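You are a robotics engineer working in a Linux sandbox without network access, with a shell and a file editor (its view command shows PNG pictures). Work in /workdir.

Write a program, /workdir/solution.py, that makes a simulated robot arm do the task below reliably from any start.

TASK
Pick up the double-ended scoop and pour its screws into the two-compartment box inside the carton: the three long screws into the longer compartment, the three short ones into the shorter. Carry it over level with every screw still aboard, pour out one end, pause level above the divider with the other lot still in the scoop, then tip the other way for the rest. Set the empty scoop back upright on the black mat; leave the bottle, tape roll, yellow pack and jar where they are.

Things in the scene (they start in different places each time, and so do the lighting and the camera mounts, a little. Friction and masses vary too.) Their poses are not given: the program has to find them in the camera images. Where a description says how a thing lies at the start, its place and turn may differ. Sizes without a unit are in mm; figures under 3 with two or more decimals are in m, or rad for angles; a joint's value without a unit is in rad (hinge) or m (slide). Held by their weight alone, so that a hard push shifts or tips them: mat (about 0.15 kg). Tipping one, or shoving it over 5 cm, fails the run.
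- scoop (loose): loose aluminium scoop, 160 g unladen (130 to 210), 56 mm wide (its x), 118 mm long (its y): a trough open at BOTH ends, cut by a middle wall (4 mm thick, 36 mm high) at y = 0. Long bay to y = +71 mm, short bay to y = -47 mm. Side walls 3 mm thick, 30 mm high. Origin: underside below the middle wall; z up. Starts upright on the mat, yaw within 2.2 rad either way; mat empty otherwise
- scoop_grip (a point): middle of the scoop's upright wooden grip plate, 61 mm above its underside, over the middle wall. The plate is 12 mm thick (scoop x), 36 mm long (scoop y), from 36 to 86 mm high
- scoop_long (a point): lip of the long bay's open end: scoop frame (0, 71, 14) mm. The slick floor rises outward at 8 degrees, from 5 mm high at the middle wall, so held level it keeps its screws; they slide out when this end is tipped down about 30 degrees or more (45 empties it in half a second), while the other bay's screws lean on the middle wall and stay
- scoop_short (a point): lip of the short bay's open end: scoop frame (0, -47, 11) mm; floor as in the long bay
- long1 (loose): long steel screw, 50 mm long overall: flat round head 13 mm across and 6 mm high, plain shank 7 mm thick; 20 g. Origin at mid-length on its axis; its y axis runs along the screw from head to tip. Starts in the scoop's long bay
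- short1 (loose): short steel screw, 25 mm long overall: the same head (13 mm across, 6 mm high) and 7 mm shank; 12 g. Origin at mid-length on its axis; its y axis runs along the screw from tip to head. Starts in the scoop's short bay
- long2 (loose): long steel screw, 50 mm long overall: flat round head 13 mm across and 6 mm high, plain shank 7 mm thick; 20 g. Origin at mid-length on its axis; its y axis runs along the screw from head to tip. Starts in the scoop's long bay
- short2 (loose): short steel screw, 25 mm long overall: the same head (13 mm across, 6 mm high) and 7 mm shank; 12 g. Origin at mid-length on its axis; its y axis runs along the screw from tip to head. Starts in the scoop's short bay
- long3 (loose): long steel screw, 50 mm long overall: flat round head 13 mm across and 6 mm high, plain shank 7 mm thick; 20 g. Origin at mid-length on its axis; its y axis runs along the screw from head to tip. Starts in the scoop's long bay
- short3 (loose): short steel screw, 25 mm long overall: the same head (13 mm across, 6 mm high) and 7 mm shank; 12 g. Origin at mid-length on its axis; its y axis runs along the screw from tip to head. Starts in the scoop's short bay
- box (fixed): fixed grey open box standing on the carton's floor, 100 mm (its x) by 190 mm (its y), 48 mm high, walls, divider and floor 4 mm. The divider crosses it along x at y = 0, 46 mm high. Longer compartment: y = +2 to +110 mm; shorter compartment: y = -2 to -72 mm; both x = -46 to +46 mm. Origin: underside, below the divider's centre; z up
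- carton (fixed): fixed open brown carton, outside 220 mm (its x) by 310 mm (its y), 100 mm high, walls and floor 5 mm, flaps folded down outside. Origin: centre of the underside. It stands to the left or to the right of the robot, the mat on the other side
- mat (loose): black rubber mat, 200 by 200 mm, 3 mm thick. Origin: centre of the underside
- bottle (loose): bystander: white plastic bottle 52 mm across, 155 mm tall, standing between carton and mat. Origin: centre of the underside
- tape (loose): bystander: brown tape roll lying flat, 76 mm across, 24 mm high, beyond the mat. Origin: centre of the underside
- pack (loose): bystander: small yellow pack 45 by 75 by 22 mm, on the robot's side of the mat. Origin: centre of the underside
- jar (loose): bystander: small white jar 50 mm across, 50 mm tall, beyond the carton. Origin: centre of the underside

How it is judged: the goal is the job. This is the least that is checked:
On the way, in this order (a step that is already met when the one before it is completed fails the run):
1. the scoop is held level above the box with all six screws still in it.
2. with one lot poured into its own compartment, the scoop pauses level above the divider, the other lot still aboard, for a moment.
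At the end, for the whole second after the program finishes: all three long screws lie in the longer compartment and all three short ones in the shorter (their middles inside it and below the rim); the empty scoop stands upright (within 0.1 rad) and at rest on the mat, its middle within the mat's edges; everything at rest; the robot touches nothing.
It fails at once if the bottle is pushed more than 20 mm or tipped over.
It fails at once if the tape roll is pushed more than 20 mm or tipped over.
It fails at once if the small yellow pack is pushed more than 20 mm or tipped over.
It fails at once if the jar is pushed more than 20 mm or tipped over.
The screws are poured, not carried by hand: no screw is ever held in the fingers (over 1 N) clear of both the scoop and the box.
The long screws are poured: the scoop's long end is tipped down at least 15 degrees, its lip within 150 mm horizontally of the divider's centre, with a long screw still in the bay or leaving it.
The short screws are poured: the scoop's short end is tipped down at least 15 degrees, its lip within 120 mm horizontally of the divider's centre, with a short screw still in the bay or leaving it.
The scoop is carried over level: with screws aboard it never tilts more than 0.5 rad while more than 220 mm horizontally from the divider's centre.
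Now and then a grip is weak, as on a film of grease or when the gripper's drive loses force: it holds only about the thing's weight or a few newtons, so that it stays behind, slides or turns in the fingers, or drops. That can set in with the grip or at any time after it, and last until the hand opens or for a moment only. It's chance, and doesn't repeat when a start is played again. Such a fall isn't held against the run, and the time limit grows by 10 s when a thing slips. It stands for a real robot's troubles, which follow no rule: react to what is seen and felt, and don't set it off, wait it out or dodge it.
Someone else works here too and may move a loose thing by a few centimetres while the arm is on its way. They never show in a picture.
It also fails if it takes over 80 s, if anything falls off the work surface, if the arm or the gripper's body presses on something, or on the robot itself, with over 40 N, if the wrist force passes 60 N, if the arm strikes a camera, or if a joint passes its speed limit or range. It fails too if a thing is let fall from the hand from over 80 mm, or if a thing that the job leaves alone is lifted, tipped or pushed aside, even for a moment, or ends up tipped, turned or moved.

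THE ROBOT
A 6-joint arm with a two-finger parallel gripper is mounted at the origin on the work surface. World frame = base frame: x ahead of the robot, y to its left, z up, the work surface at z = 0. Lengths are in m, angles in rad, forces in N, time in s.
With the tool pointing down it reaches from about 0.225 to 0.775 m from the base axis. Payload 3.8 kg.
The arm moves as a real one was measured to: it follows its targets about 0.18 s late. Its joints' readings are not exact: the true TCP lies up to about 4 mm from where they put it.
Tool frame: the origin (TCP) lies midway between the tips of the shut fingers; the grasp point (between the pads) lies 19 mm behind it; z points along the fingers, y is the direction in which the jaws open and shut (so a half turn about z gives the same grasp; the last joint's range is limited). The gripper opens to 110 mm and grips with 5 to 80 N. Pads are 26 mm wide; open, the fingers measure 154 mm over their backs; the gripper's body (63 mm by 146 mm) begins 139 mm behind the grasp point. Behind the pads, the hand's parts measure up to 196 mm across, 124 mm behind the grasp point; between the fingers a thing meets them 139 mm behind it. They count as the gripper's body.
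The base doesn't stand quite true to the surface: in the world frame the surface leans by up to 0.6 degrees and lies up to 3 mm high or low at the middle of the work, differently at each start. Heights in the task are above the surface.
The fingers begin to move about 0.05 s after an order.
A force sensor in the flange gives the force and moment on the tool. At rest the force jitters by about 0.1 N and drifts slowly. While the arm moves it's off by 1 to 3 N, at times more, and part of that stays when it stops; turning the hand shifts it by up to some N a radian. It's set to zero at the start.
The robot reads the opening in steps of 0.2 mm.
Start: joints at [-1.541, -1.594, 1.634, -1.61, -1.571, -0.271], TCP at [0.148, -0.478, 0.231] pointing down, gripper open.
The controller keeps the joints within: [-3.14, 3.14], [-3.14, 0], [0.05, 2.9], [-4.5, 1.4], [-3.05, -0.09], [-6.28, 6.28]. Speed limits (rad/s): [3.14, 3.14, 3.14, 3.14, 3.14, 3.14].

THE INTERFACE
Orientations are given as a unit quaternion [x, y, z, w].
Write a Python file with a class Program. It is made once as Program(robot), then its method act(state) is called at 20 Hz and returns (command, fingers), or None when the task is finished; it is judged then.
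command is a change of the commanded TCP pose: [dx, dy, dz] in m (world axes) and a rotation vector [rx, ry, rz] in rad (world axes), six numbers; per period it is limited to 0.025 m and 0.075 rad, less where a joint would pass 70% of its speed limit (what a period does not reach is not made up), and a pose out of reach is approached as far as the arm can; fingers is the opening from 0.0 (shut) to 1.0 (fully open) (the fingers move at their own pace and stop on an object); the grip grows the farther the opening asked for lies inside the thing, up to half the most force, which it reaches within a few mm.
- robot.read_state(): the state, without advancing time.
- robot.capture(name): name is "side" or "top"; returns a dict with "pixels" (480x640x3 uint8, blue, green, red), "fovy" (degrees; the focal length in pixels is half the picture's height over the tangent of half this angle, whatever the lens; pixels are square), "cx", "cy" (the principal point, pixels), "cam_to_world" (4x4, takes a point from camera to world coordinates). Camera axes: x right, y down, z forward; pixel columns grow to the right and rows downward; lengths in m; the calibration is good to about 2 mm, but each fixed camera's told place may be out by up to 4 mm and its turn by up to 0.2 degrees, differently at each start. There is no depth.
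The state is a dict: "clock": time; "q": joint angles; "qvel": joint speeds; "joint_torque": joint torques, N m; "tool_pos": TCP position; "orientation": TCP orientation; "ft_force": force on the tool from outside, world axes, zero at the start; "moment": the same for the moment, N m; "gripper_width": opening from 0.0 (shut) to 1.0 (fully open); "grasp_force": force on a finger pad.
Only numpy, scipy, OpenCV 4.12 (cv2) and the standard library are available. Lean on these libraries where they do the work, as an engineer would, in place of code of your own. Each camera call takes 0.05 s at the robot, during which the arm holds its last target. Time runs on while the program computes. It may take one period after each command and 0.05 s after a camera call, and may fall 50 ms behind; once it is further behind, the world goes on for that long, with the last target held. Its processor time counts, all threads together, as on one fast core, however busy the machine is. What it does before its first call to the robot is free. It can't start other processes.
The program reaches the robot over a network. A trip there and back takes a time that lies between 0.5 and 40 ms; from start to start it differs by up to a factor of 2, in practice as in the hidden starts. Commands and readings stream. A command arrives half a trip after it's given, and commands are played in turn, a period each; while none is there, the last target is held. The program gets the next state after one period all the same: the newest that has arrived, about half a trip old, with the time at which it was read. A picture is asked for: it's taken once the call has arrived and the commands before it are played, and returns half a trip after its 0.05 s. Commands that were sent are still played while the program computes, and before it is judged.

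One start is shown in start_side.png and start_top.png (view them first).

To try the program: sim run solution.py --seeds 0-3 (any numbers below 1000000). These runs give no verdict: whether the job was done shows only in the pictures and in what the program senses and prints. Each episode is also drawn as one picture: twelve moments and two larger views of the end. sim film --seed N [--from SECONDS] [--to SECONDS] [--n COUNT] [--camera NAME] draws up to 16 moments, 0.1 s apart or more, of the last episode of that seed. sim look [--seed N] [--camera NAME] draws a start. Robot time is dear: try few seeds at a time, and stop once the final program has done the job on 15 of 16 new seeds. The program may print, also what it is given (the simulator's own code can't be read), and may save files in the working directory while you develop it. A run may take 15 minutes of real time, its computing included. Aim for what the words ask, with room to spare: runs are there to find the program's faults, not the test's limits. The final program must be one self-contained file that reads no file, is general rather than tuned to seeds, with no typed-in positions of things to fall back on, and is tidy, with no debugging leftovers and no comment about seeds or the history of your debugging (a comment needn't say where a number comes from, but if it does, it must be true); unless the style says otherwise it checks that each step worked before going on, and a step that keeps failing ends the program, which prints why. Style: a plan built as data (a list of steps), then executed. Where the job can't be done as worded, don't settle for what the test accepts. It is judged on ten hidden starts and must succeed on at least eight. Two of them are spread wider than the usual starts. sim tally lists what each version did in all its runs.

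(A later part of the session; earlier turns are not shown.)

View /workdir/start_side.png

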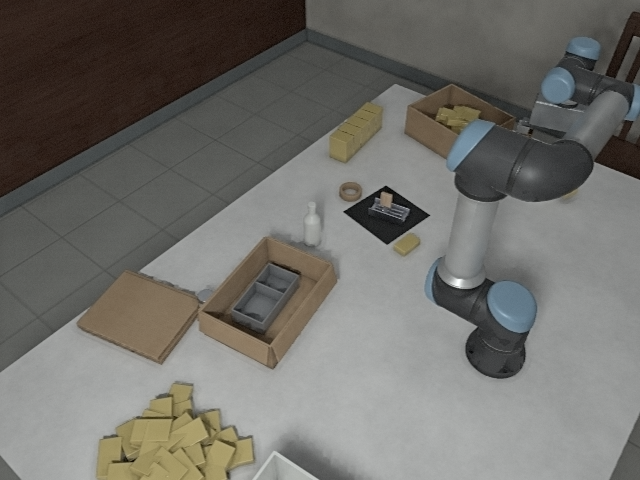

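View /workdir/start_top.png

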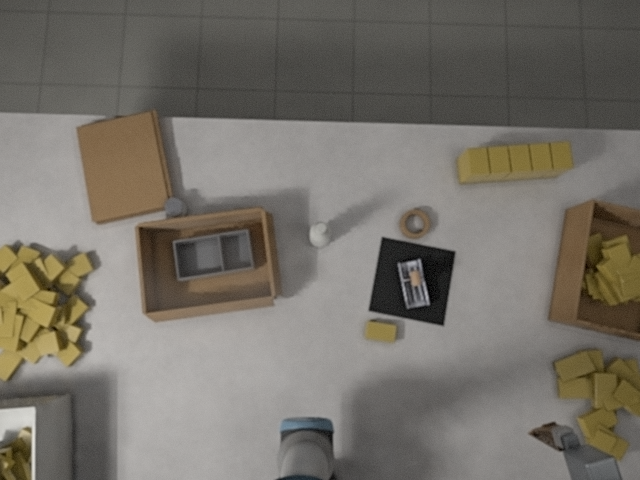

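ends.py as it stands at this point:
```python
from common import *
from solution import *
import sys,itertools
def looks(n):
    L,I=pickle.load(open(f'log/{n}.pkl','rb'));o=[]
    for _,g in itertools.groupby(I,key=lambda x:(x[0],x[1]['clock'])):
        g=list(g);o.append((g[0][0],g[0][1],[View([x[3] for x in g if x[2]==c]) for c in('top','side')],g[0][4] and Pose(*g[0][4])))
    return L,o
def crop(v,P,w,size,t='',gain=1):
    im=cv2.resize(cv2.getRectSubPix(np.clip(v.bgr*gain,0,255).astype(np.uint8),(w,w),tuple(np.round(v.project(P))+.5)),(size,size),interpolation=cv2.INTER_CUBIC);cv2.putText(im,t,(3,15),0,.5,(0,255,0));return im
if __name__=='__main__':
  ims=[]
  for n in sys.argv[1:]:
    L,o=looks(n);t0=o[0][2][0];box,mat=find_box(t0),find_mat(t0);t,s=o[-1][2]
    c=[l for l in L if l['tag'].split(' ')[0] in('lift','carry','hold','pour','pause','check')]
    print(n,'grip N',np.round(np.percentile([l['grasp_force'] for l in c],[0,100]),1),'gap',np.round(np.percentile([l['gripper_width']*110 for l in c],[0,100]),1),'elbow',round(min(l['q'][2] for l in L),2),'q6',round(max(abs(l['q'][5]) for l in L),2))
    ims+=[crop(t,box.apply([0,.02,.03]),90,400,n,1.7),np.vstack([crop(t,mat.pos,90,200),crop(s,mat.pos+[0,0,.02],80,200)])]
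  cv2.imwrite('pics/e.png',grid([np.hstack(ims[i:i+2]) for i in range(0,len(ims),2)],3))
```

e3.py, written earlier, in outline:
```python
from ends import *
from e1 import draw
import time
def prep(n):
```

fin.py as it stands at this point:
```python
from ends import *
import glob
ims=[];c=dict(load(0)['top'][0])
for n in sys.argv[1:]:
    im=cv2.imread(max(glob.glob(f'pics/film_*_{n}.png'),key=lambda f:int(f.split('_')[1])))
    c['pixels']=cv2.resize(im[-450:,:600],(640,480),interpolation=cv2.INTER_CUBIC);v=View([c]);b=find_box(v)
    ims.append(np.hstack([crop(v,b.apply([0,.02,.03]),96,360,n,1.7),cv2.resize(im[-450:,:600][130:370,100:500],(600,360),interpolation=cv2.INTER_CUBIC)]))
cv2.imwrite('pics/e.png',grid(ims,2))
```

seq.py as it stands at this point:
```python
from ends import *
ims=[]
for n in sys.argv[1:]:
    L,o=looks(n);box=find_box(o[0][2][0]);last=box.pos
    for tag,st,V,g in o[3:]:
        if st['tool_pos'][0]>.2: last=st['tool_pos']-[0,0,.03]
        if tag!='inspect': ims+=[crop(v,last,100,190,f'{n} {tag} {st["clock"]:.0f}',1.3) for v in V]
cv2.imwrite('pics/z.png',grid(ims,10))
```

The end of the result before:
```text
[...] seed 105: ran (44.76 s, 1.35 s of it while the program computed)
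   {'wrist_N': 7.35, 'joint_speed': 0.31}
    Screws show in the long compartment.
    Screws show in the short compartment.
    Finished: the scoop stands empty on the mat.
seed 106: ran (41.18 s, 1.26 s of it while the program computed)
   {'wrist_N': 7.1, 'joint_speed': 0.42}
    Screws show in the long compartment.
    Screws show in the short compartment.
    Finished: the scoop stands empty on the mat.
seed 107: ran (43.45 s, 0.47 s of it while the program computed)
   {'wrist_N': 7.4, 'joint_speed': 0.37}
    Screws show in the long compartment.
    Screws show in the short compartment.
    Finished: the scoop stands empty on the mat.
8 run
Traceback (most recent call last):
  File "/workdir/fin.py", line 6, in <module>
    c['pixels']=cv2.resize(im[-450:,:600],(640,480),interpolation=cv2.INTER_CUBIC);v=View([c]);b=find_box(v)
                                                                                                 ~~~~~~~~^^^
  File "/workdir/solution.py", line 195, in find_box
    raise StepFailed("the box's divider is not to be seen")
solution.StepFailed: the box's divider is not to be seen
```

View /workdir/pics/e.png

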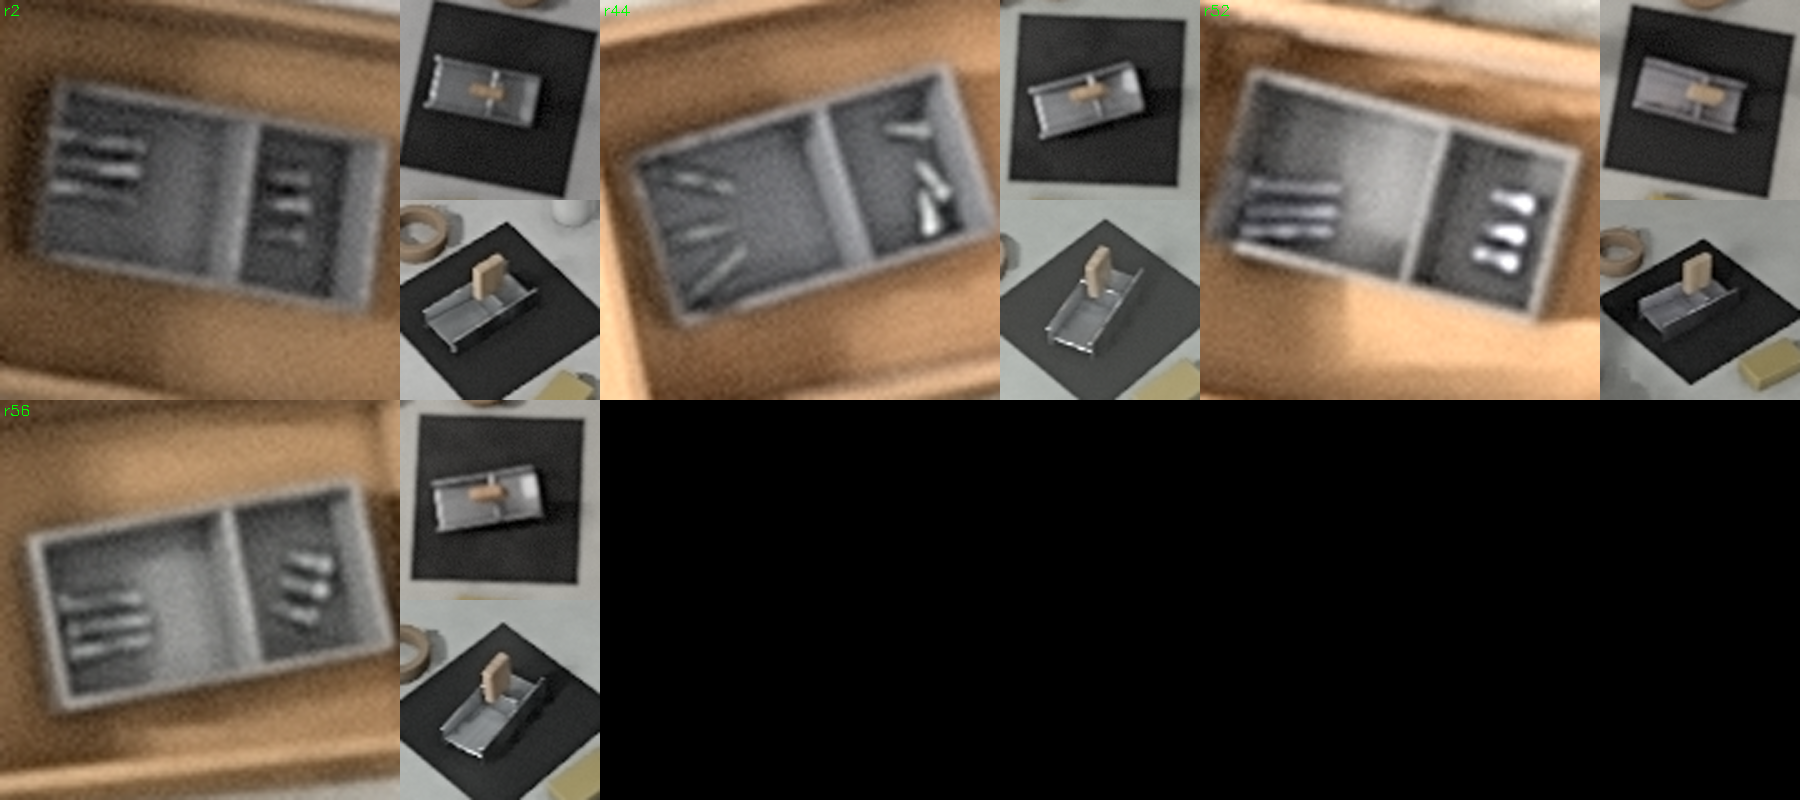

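```bash
cd /workdir; sed -i 's/b=find_box(v)/w=v.sample(v.warmth,work_area(.053));b=find_rectangle([w<t for t in(.06,.1,.14)],BOX_SIZE,.053,"box")/; s/b.apply(\[0,.02,.03\])/b.pos/' fin.py; python3 fin.py {100..107}; sim film --seed 103 --from 4 --to 9 --n 6 --camera side
```

View /workdir/pics/e.png

```text
picture: /workdir/pics/part_1_103.png
```

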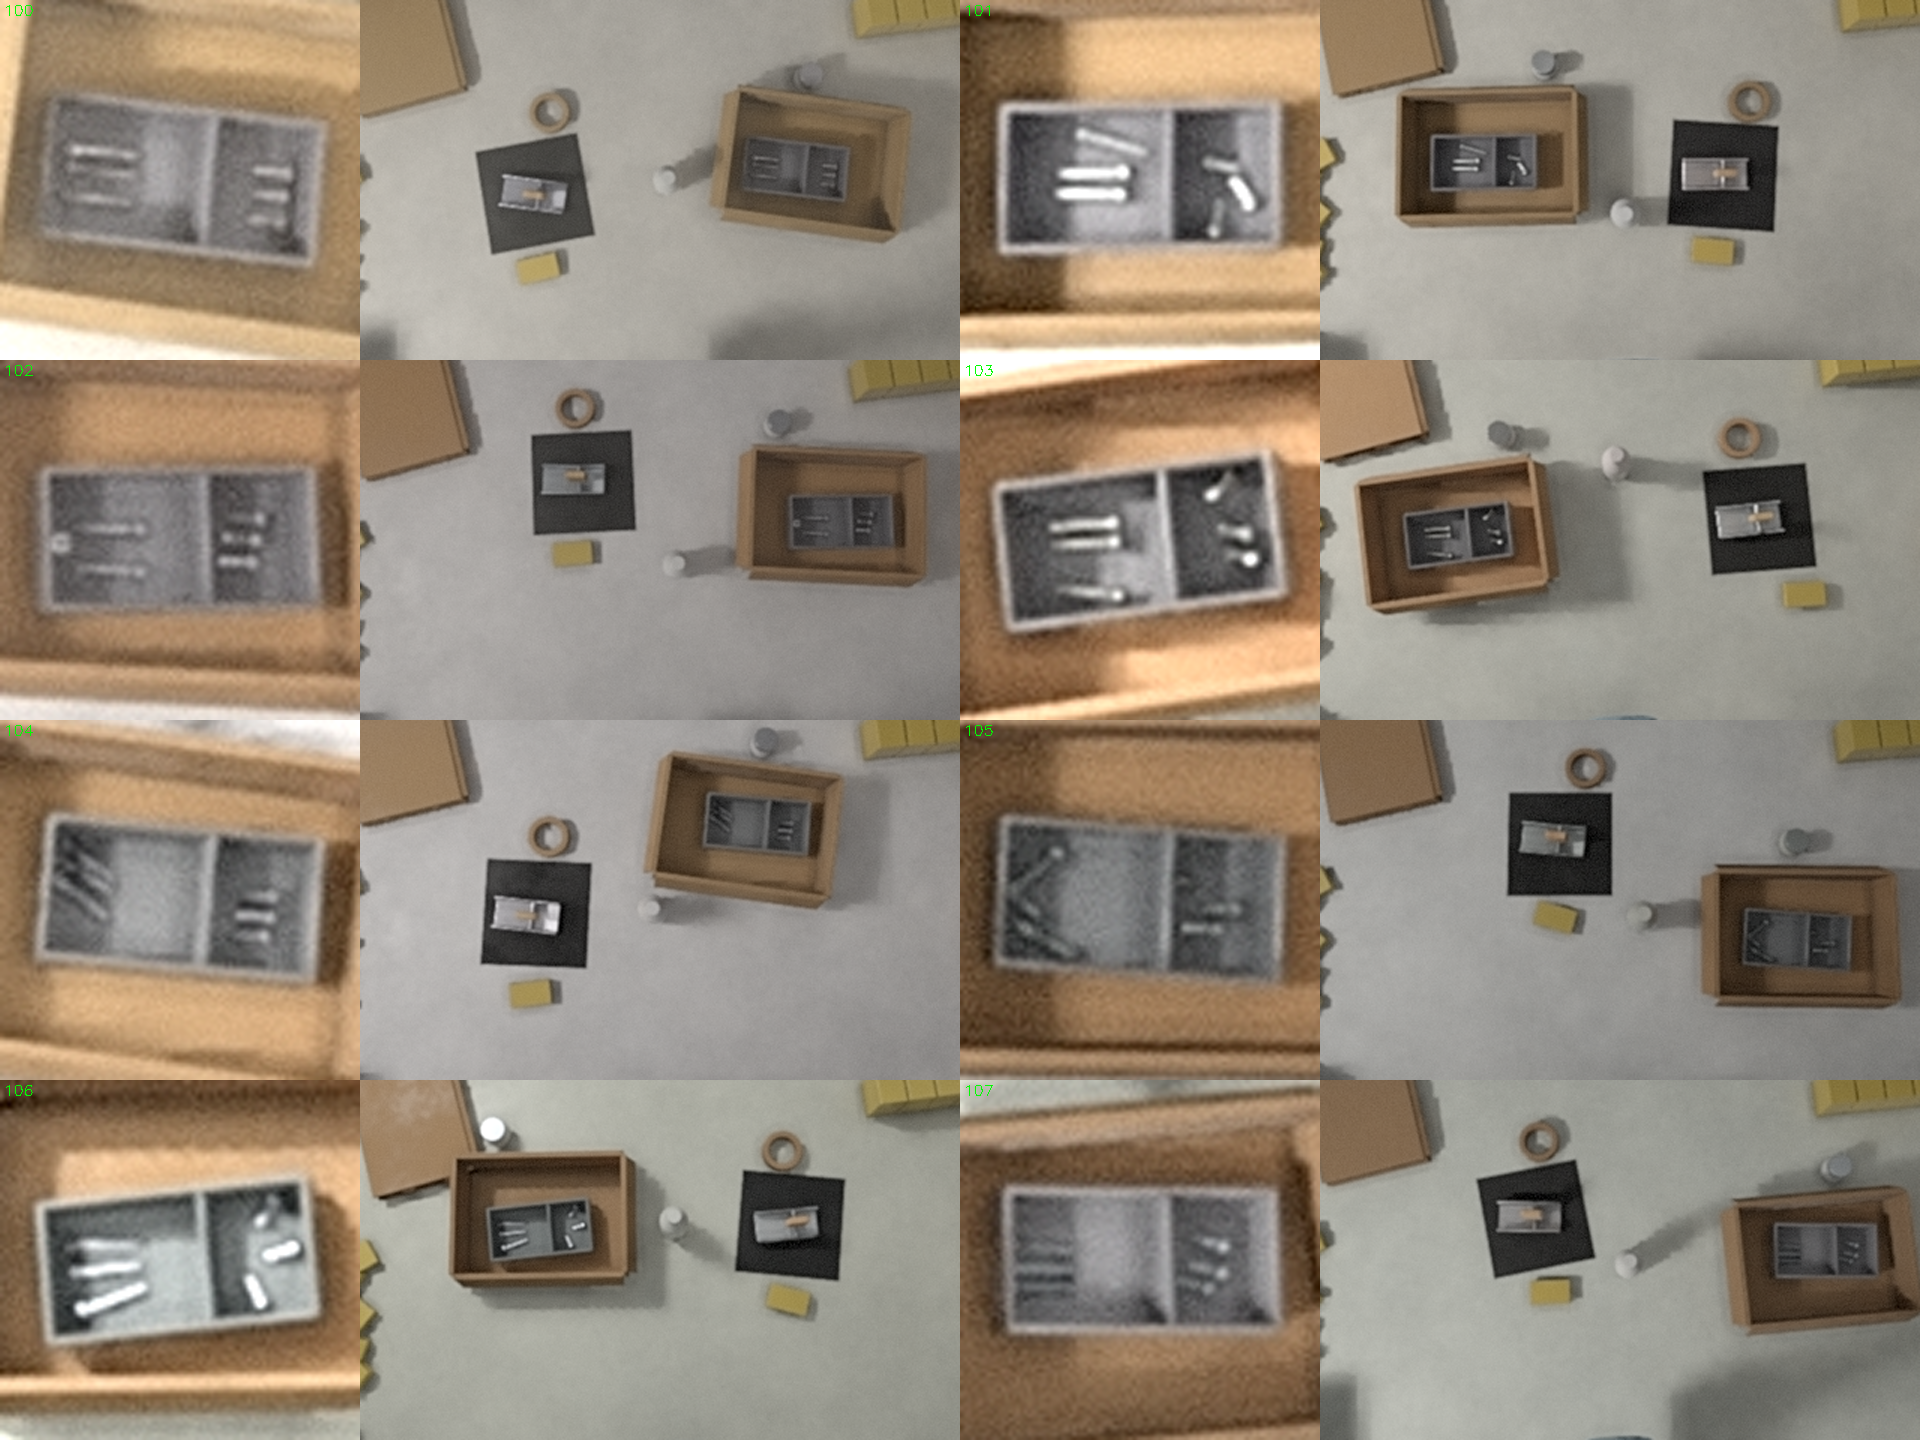

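```bash
cd /workdir; sim run solution.py --seeds 108-115 | grep -v -e drawn -e printed | sed 's/peaks (.*limit)://'; python3 fin.py {108..115}; python3 - <<'E'
import cv2,glob,numpy as np
o=[cv2.resize(cv2.convertScaleAbs(cv2.imread(glob.glob(f'pics/film_*_{n}.png')[0])[-450:,600:][130:250,320:450],alpha=1.6),None,fx=6,fy=6,interpolation=cv2.INTER_CUBIC) for n in(102,105)]
cv2.imwrite('pics/z.png',np.hstack(o))
E
```

View /workdir/pics/e.png

View /workdir/pics/z.png

View /workdir/pics/part_1_103.png

```text
seed 108: ran (45.09 s, 1.22 s of it while the program computed)
   {'wrist_N': 6.61, 'joint_speed': 0.32}
    Screws show in the long compartment.
    Screws show in the short compartment.
    Finished: the scoop stands empty on the mat.
seed 109: ran (42.02 s, 1.36 s of it while the program computed)
   {'wrist_N': 10.06, 'joint_speed': 0.61}
    Screws show in the long compartment.
    Screws show in the short compartment.
    Finished: the scoop stands empty on the mat.
seed 110: ran (41.9 s, 1.48 s of it while the program computed)
   {'wrist_N': 8.63, 'joint_speed': 0.31}
    Screws show in the long compartment.
    Screws show in the short compartment.
    Finished: the scoop stands empty on the mat.
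seed 111: ran (42.57 s, 0.46 s of it while the program computed)
   {'wrist_N': 7.73, 'joint_speed': 0.4}
    Screws show in the long compartment.
    Screws show in the short compartment.
    Finished: the scoop stands empty on the mat.
seed 112: ran (45.27 s, 0.47 s of it while the program computed)
   {'wrist_N': 5.61, 'joint_speed': 0.45}
    Screws show in the long compartment.
    Screws show in the short compartment.
    Finished: the scoop stands empty on the mat.
seed 113: ran (45.58 s, 0.38 s of it while the program computed)
   {'wrist_N': 6.24, 'joint_speed': 0.35}
    Screws show in the long compartment.
    Screws show in the short compartment.
    Finished: the scoop stands empty on the mat.
seed 114: ran (40.13 s, 1.47 s of it while the program computed)
   {'wrist_N': 4.77, 'joint_speed': 0.63}
    Screws show in the long compartment.
    Screws show in the short compartment.
    Finished: the scoop stands empty on the mat.
seed 115: ran (53.45 s, 1.4 s of it while the program computed)
   {'wrist_N': 6.36, 'joint_speed': 0.31}
    Step 'grasp the plate' failed at 8.1 s: the fingers did not close firmly on the plate.
    Screws show in the long compartment.
    Screws show in the short compartment.
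    Finished: the scoop stands empty on the mat.
8 run
```

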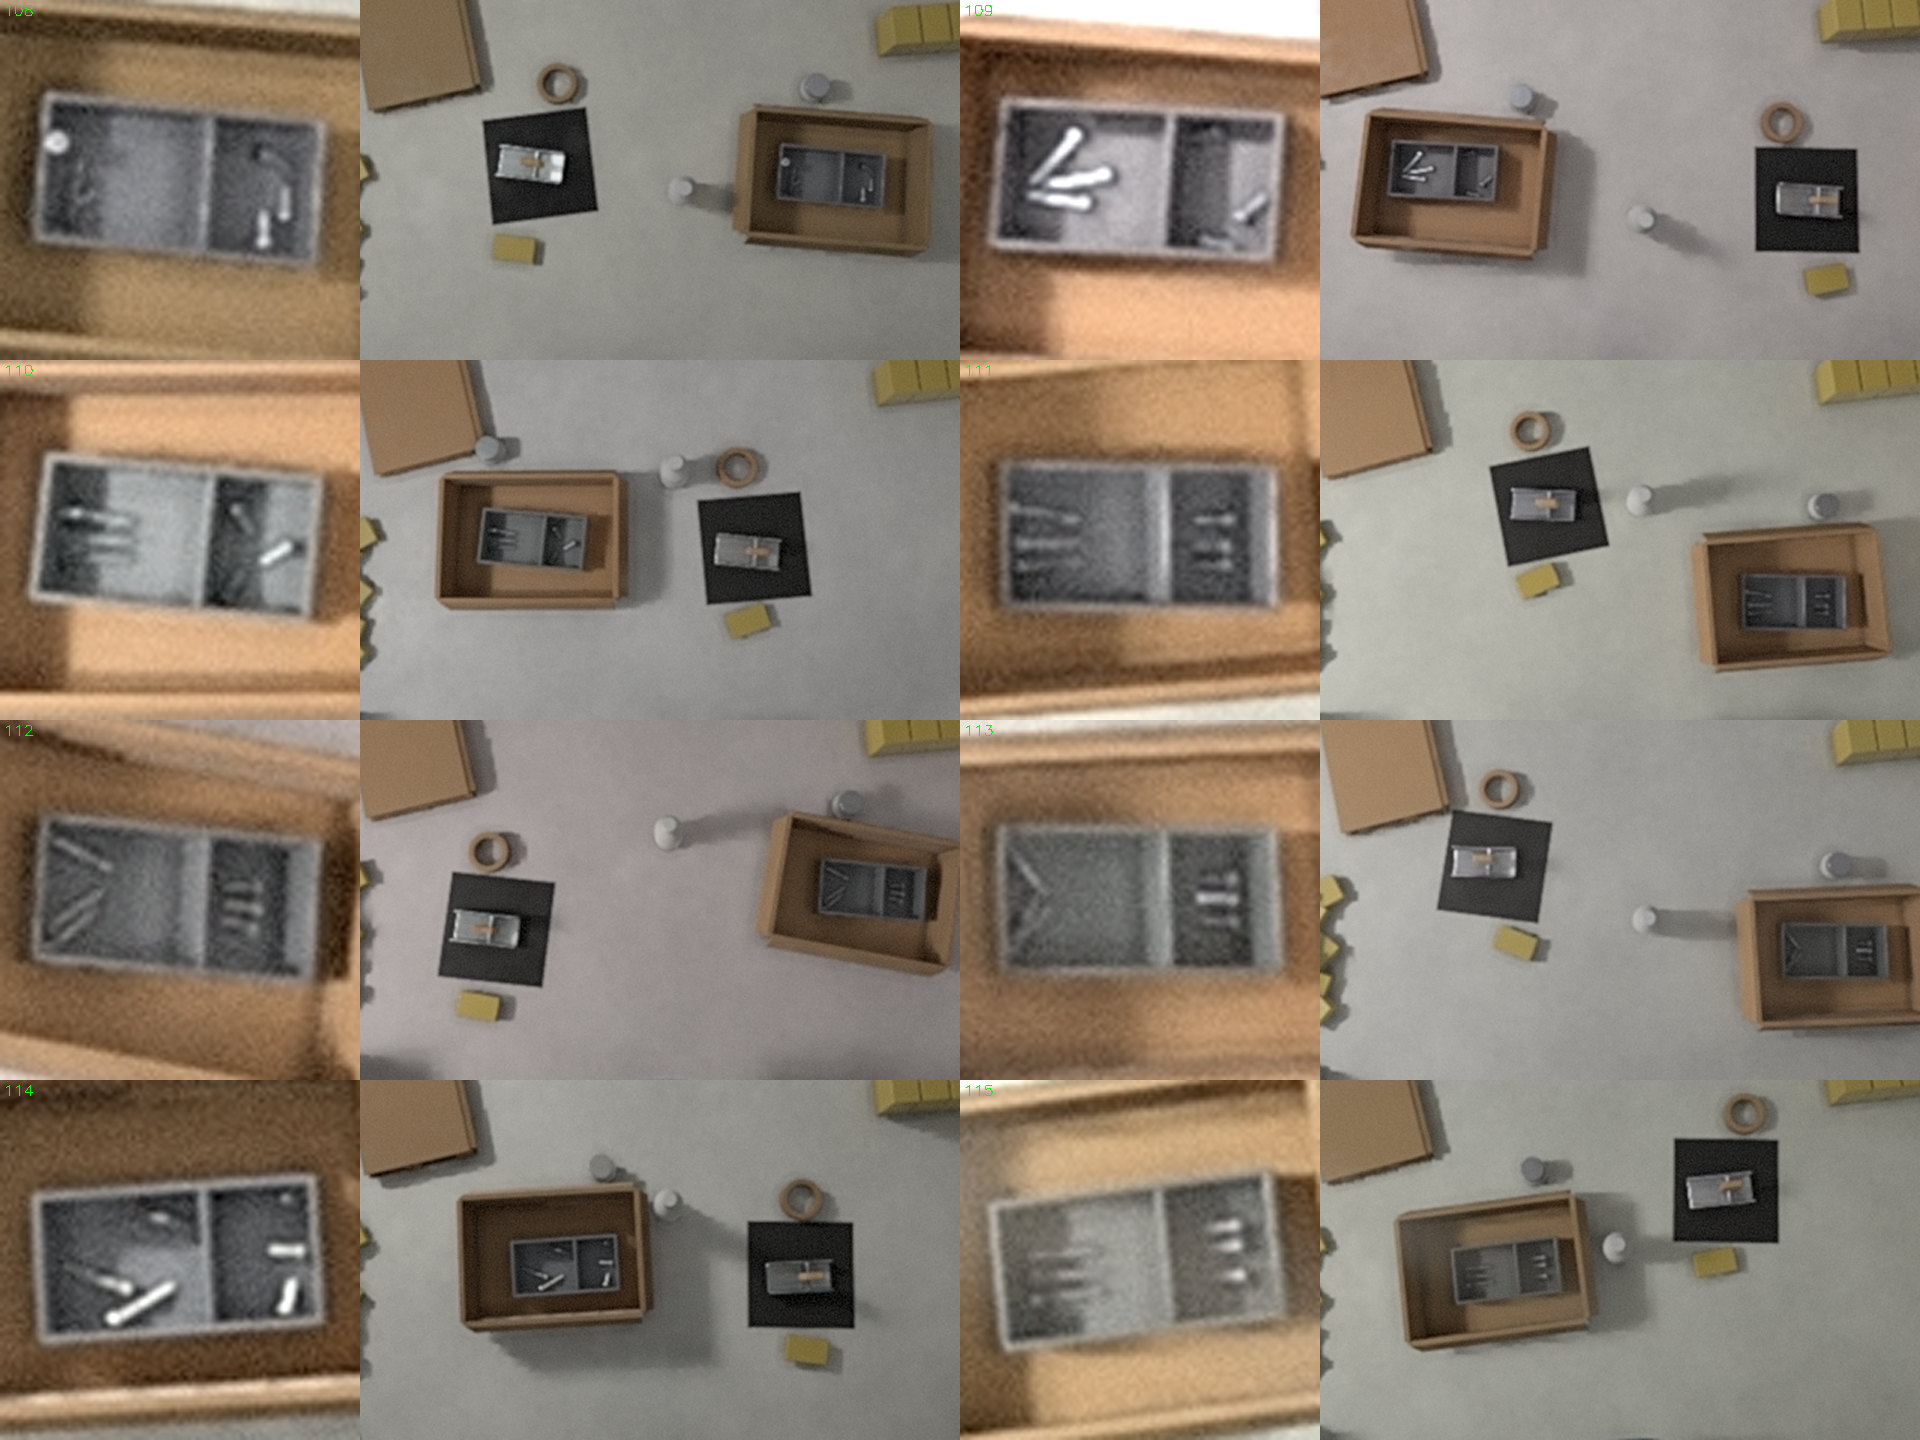

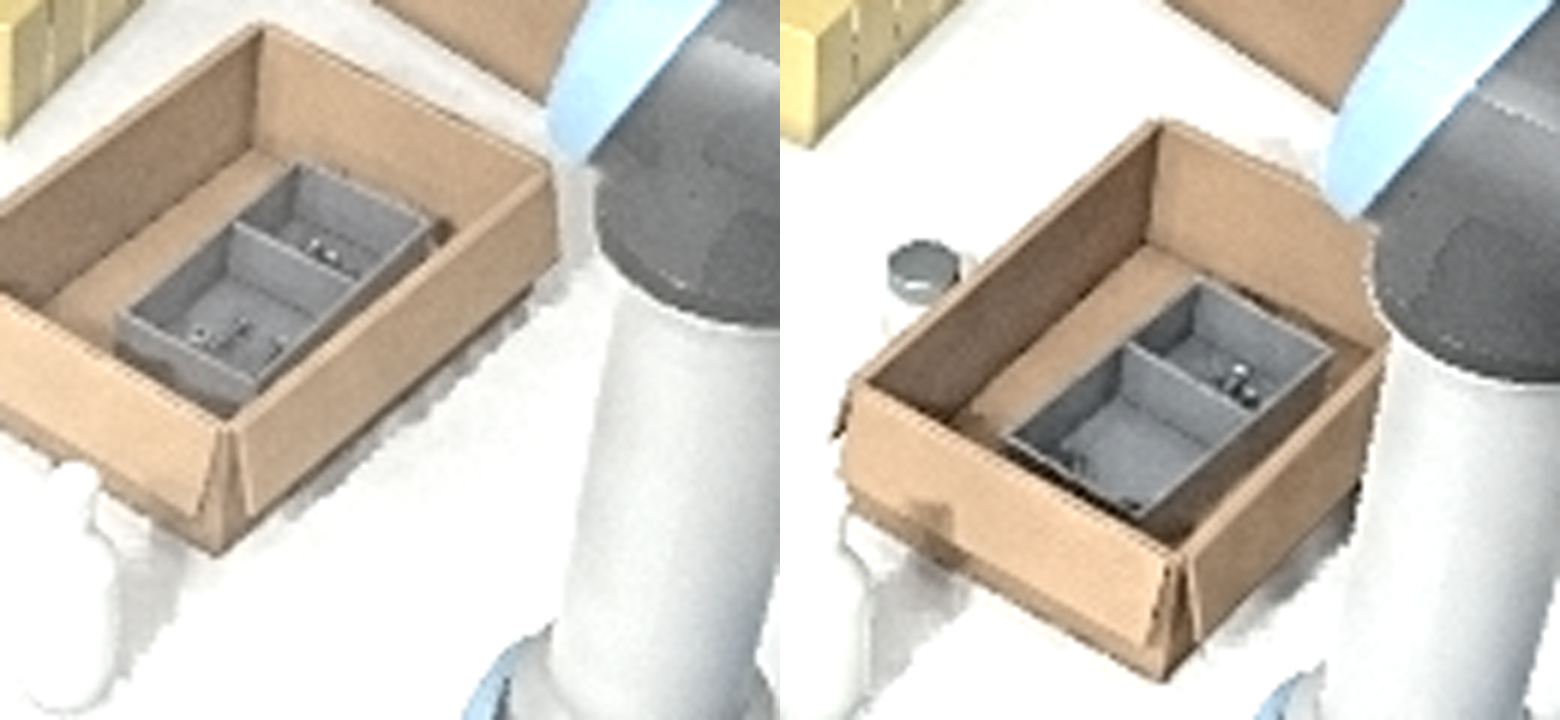

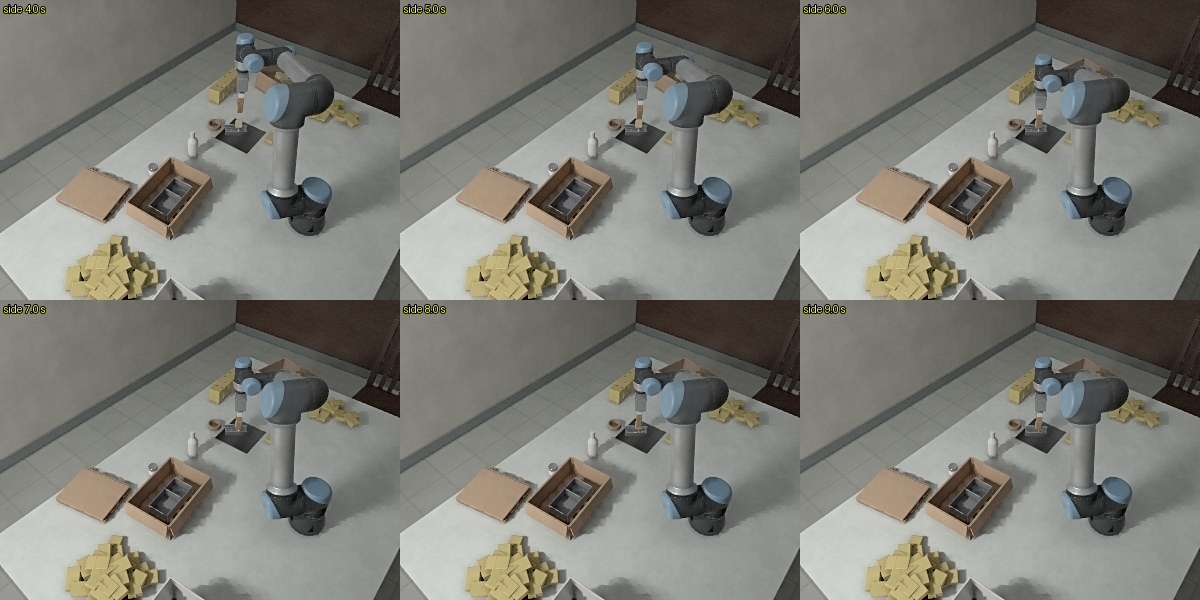

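```bash
cd /workdir; python3 - <<'E'
from ends import *
import subprocess
def get(cmd): return cv2.imread(subprocess.run(cmd.split(),capture_output=True,text=True).stdout.split()[-1])
c=dict(load(0)['top'][0]);ims=[]
for n,T in((105,44.7),(108,45.0),(109,42.0),(110,41.8),(113,45.5),(114,40.1)):
    fr=[get(f'sim film --seed {n} --from {T-k*.25-.1:.2f} --to {T-k*.25:.2f} --n 1 --camera top') for k in range(5)]
    s=get(f'sim look --seed {n} --camera top');print(fr[0].shape,s.shape)
    h=fr[0].shape[0];e=cv2.resize(np.mean(fr,0).astype(np.float32)[:,:h*4//3],(640,480),interpolation=cv2.INTER_CUBIC)
    v=View([dict(c,pixels=e)]);w=v.sample(v.warmth,work_area(.053));b=find_rectangle([w<t for t in(.06,.1,.14)],BOX_SIZE,.053,"box")
    d=np.clip(128+5*cv2.GaussianBlur(e-s,(0,0),.8),0,255)
    ims.append(np.hstack([crop(v,b.pos,90,400,str(n),2.2),cv2.resize(d[130:390,120:530].astype(np.uint8),(560,400))]))
cv2.imwrite('pics/z.png',grid(ims,2))
E
sim tally | tail -20; sed -n 1,20p solution.py; grep -n -i -E "seed|pickle|open\(" solution.py
```

View /workdir/pics/z.png

```text
(450, 1200, 3) (480, 640, 3)
(450, 1200, 3) (480, 640, 3)
(450, 1200, 3) (480, 640, 3)
(450, 1200, 3) (480, 640, 3)
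(450, 1200, 3) (480, 640, 3)
(450, 1200, 3) (480, 640, 3)
version 1, probe.py: 20 runs, on seeds 0-19; peak wrist force 0 N, highest fall 0 mm, largest shift of a thing to be left alone 0 mm
version 2, t1.py: 2 runs, on seeds 2-3; peak wrist force 37 N, highest fall 36 mm, largest shift of a thing to be left alone 0 mm
version 3, dev.py: 8 runs, on seeds 5-12; peak wrist force 7 N, highest fall 42 mm, largest shift of a thing to be left alone 0 mm
version 4, dev.py: 3 runs, on seeds 6-7,11; peak wrist force 39 N, highest fall 35 mm, largest shift of a thing to be left alone 0 mm
version 5, dev.py: 4 runs, on seeds 2,6-7,13; peak wrist force 41 N, highest fall 137 mm, largest shift of a thing to be left alone 232 mm
version 6, dev.py: 3 runs, on seeds 6-7,12; peak wrist force 15 N, highest fall 40 mm, largest shift of a thing to be left alone 0 mm
version 7, probe.py: 40 runs, on seeds 20-59; peak wrist force 0 N, highest fall 0 mm, largest shift of a thing to be left alone 0 mm
version 8, dev.py: 4 runs, on seeds 2,44,52,56; peak wrist force 8 N, highest fall 41 mm, largest shift of a thing to be left alone 0 mm
version 9, solution.py as it stands: 16 runs, on seeds 100-115; peak wrist force 13 N, highest fall 45 mm, largest shift of a thing to be left alone 0 mm
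"""Pour a double-ended scoop's long and short screws into the two compartments of a box.

The job is the list PLAN at the end of this file. Every step checks its own result; when one
fails, the list RECOVERY frees the hand and the plan is taken up again without the pours that
are done. Units are metres, radians, newtons and seconds unless stated otherwise.
"""
from collections import Counter, deque
from dataclasses import dataclass
from typing import Callable

import cv2
import numpy as np
from scipy import ndimage, optimize
from scipy.spatial.transform import Rotation as Rot

cv2.setNumThreads(1)


class StepFailed(Exception):
    """A step did not have the result it should; the message says why."""
```

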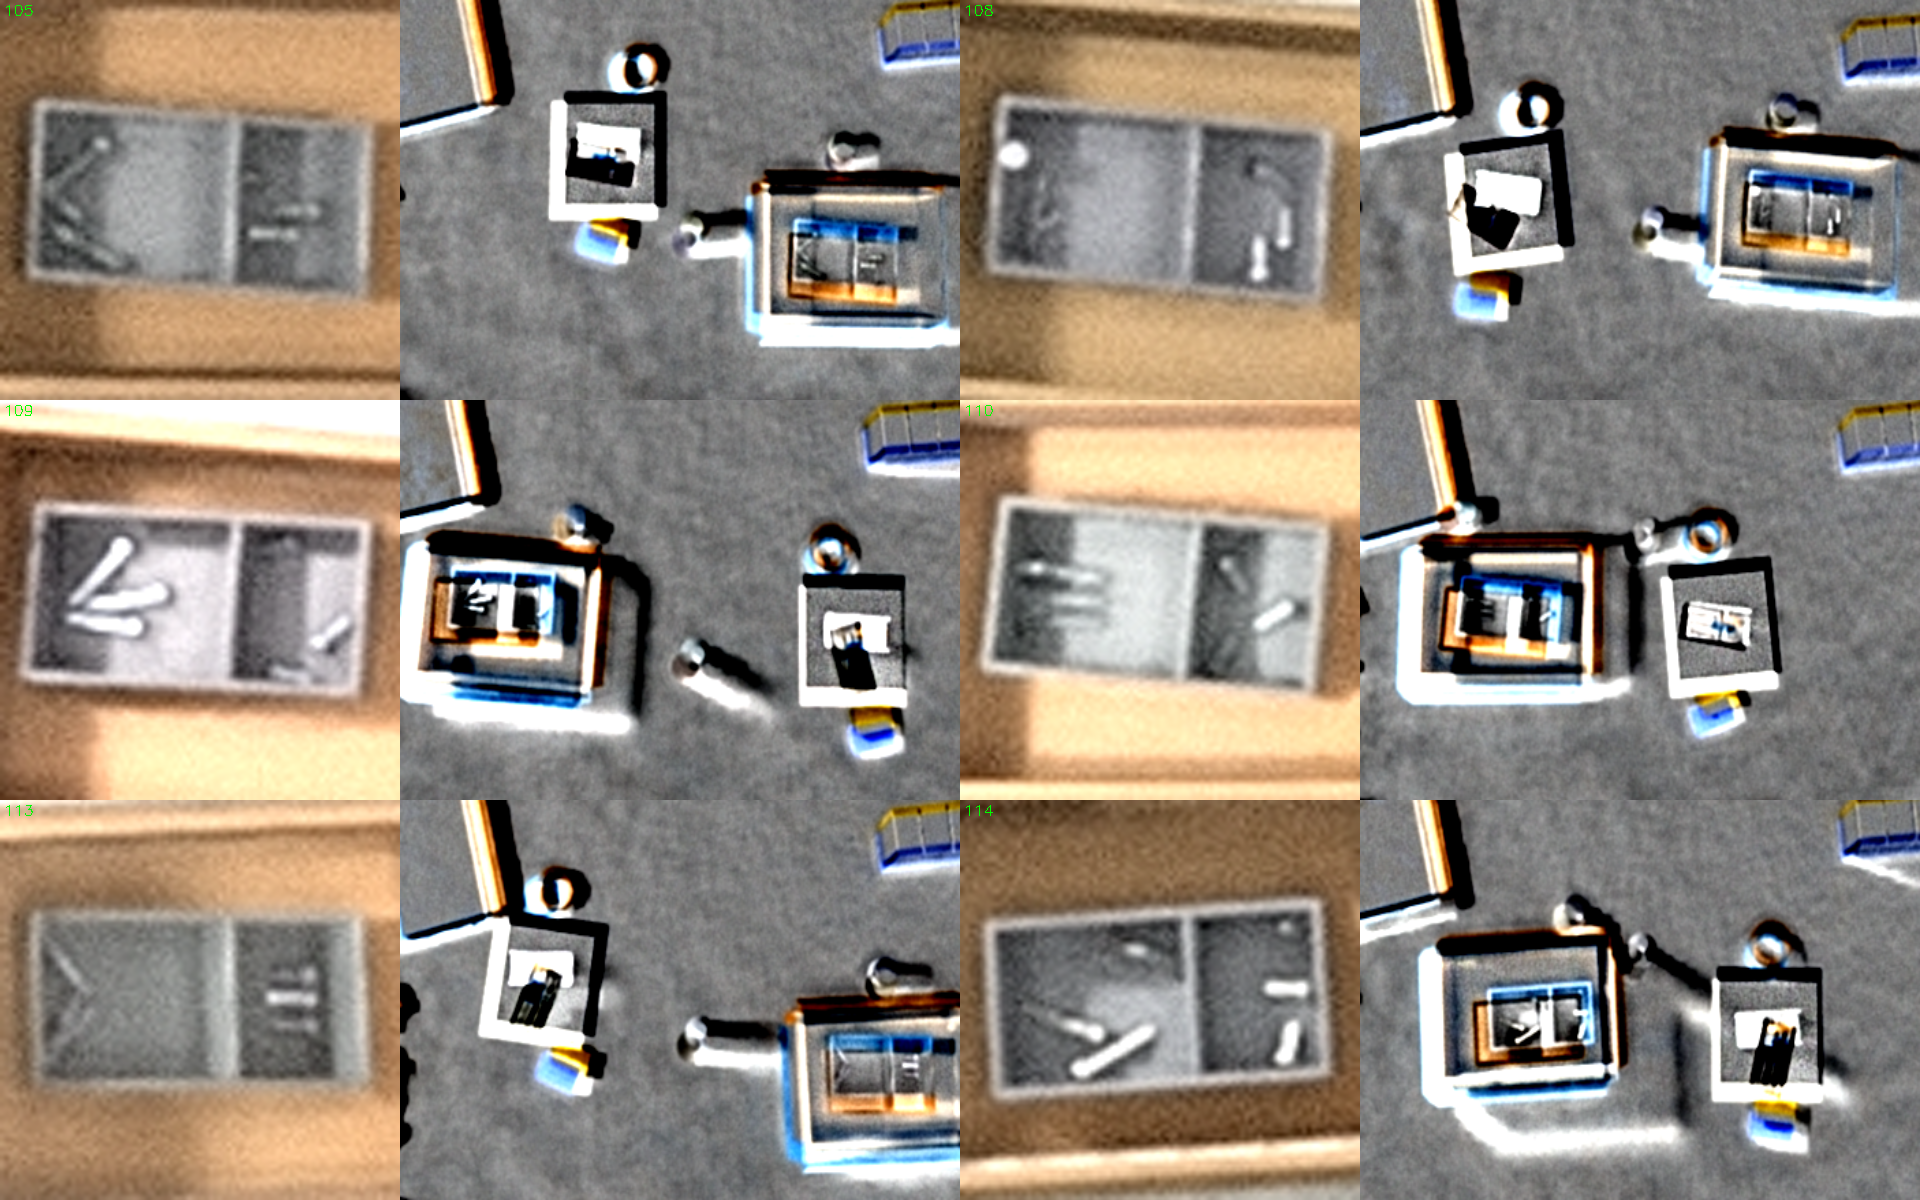

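```bash
cd /workdir; python3 - <<'E'
from e3 import *
import subprocess
for n in['r2','r44','r52','r56']+[f'r{i}' for i in range(5,13)]:
    L,o,B,box,mat,S,c=prep(n);E=find_standing_scoop(o[-1][2][0],mat,.1)[1]
    print(n,'moved mm',round(S.level_distance(E)*1e3),'taken as unmoved:',any(stayed_put(a,b,(S*PLATE).pos) for a,b in zip(B,o[-1][2])))
def get(cmd): return cv2.imread(subprocess.run(cmd.split(),capture_output=True,text=True).stdout.split()[-1])
ims=[]
for n in(108,113):
    for t in(17,17.5,17.8,18.1,20.5,21,22,25):
        im=get(f'sim film --seed {n} --from {t} --to {t+.1} --n 1 --camera side')[135:245,320:440]
        im=cv2.resize(cv2.convertScaleAbs(im,alpha=1.7),None,fx=4,fy=4,interpolation=cv2.INTER_CUBIC);cv2.putText(im,f'{n} {t}',(3,15),0,.6,(0,0,255));ims.append(im)
cv2.imwrite('pics/z.png',grid(ims,4))
E
```

View /workdir/pics/z.png

```text
r2 moved mm 9 taken as unmoved: False
r44 moved mm 25 taken as unmoved: False
r52 moved mm 29 taken as unmoved: False
r56 moved mm 30 taken as unmoved: False
r5 moved mm 32 taken as unmoved: False
r6 moved mm 29 taken as unmoved: False
r7 moved mm 5 taken as unmoved: False
r8 moved mm 21 taken as unmoved: False
r9 moved mm 26 taken as unmoved: False
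r10 moved mm 18 taken as unmoved: False
r11 moved mm 12 taken as unmoved: False
r12 moved mm 12 taken as unmoved: False
```

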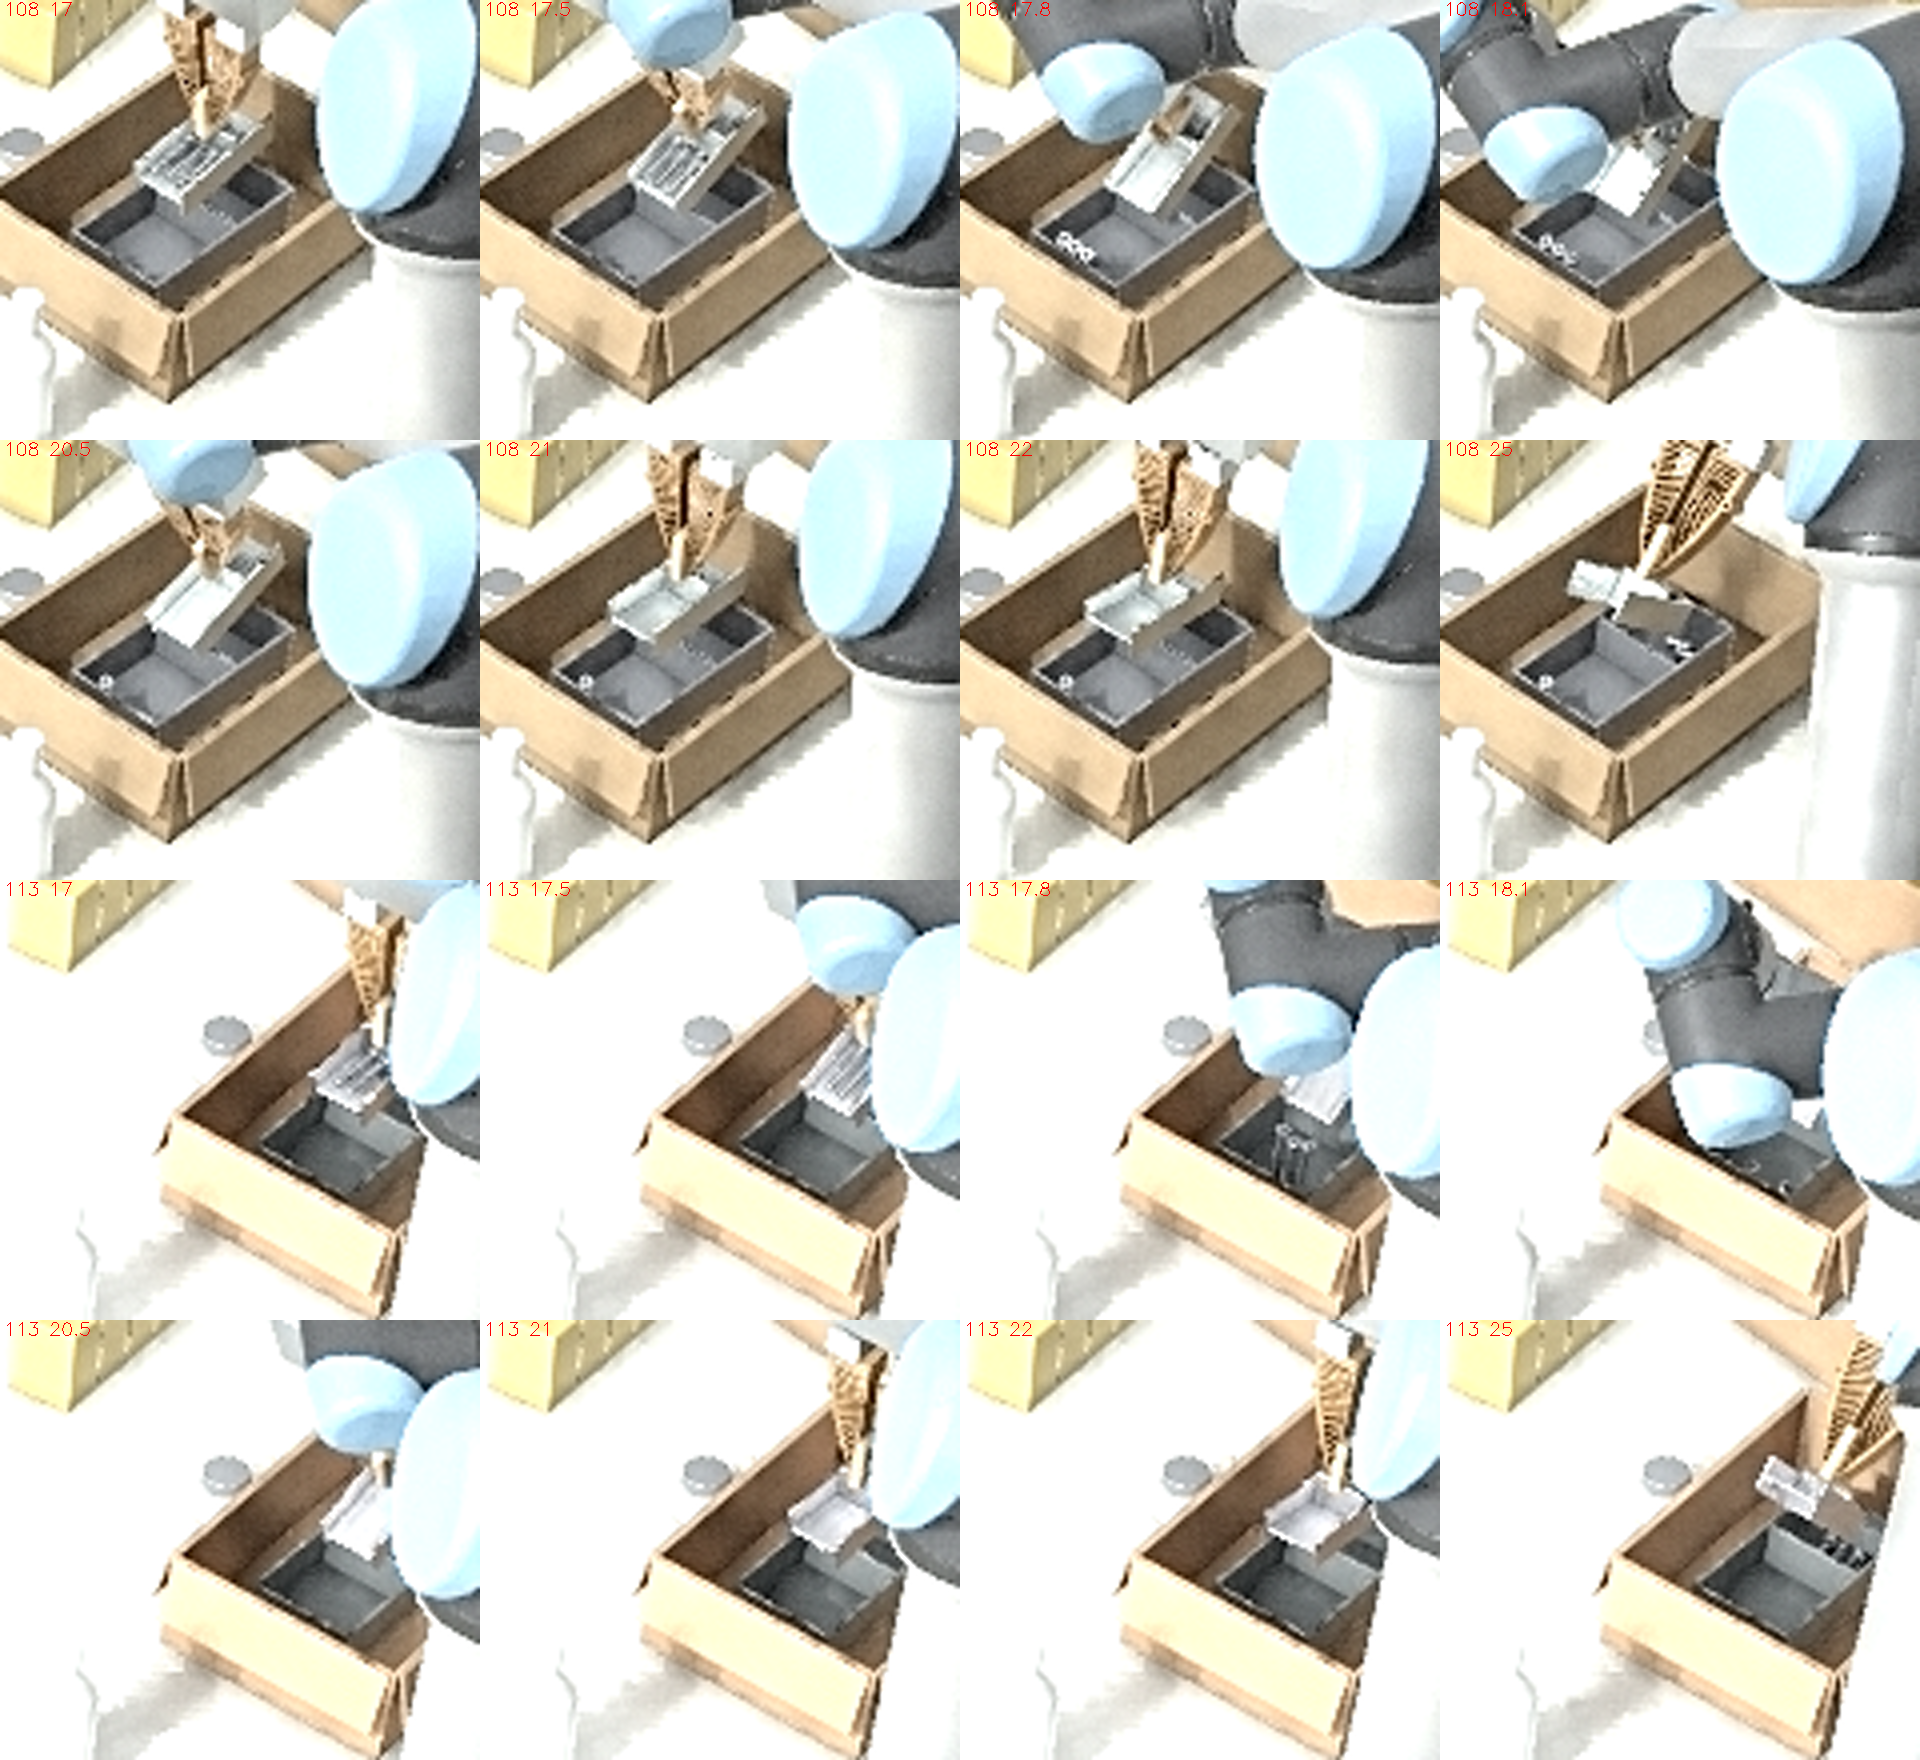

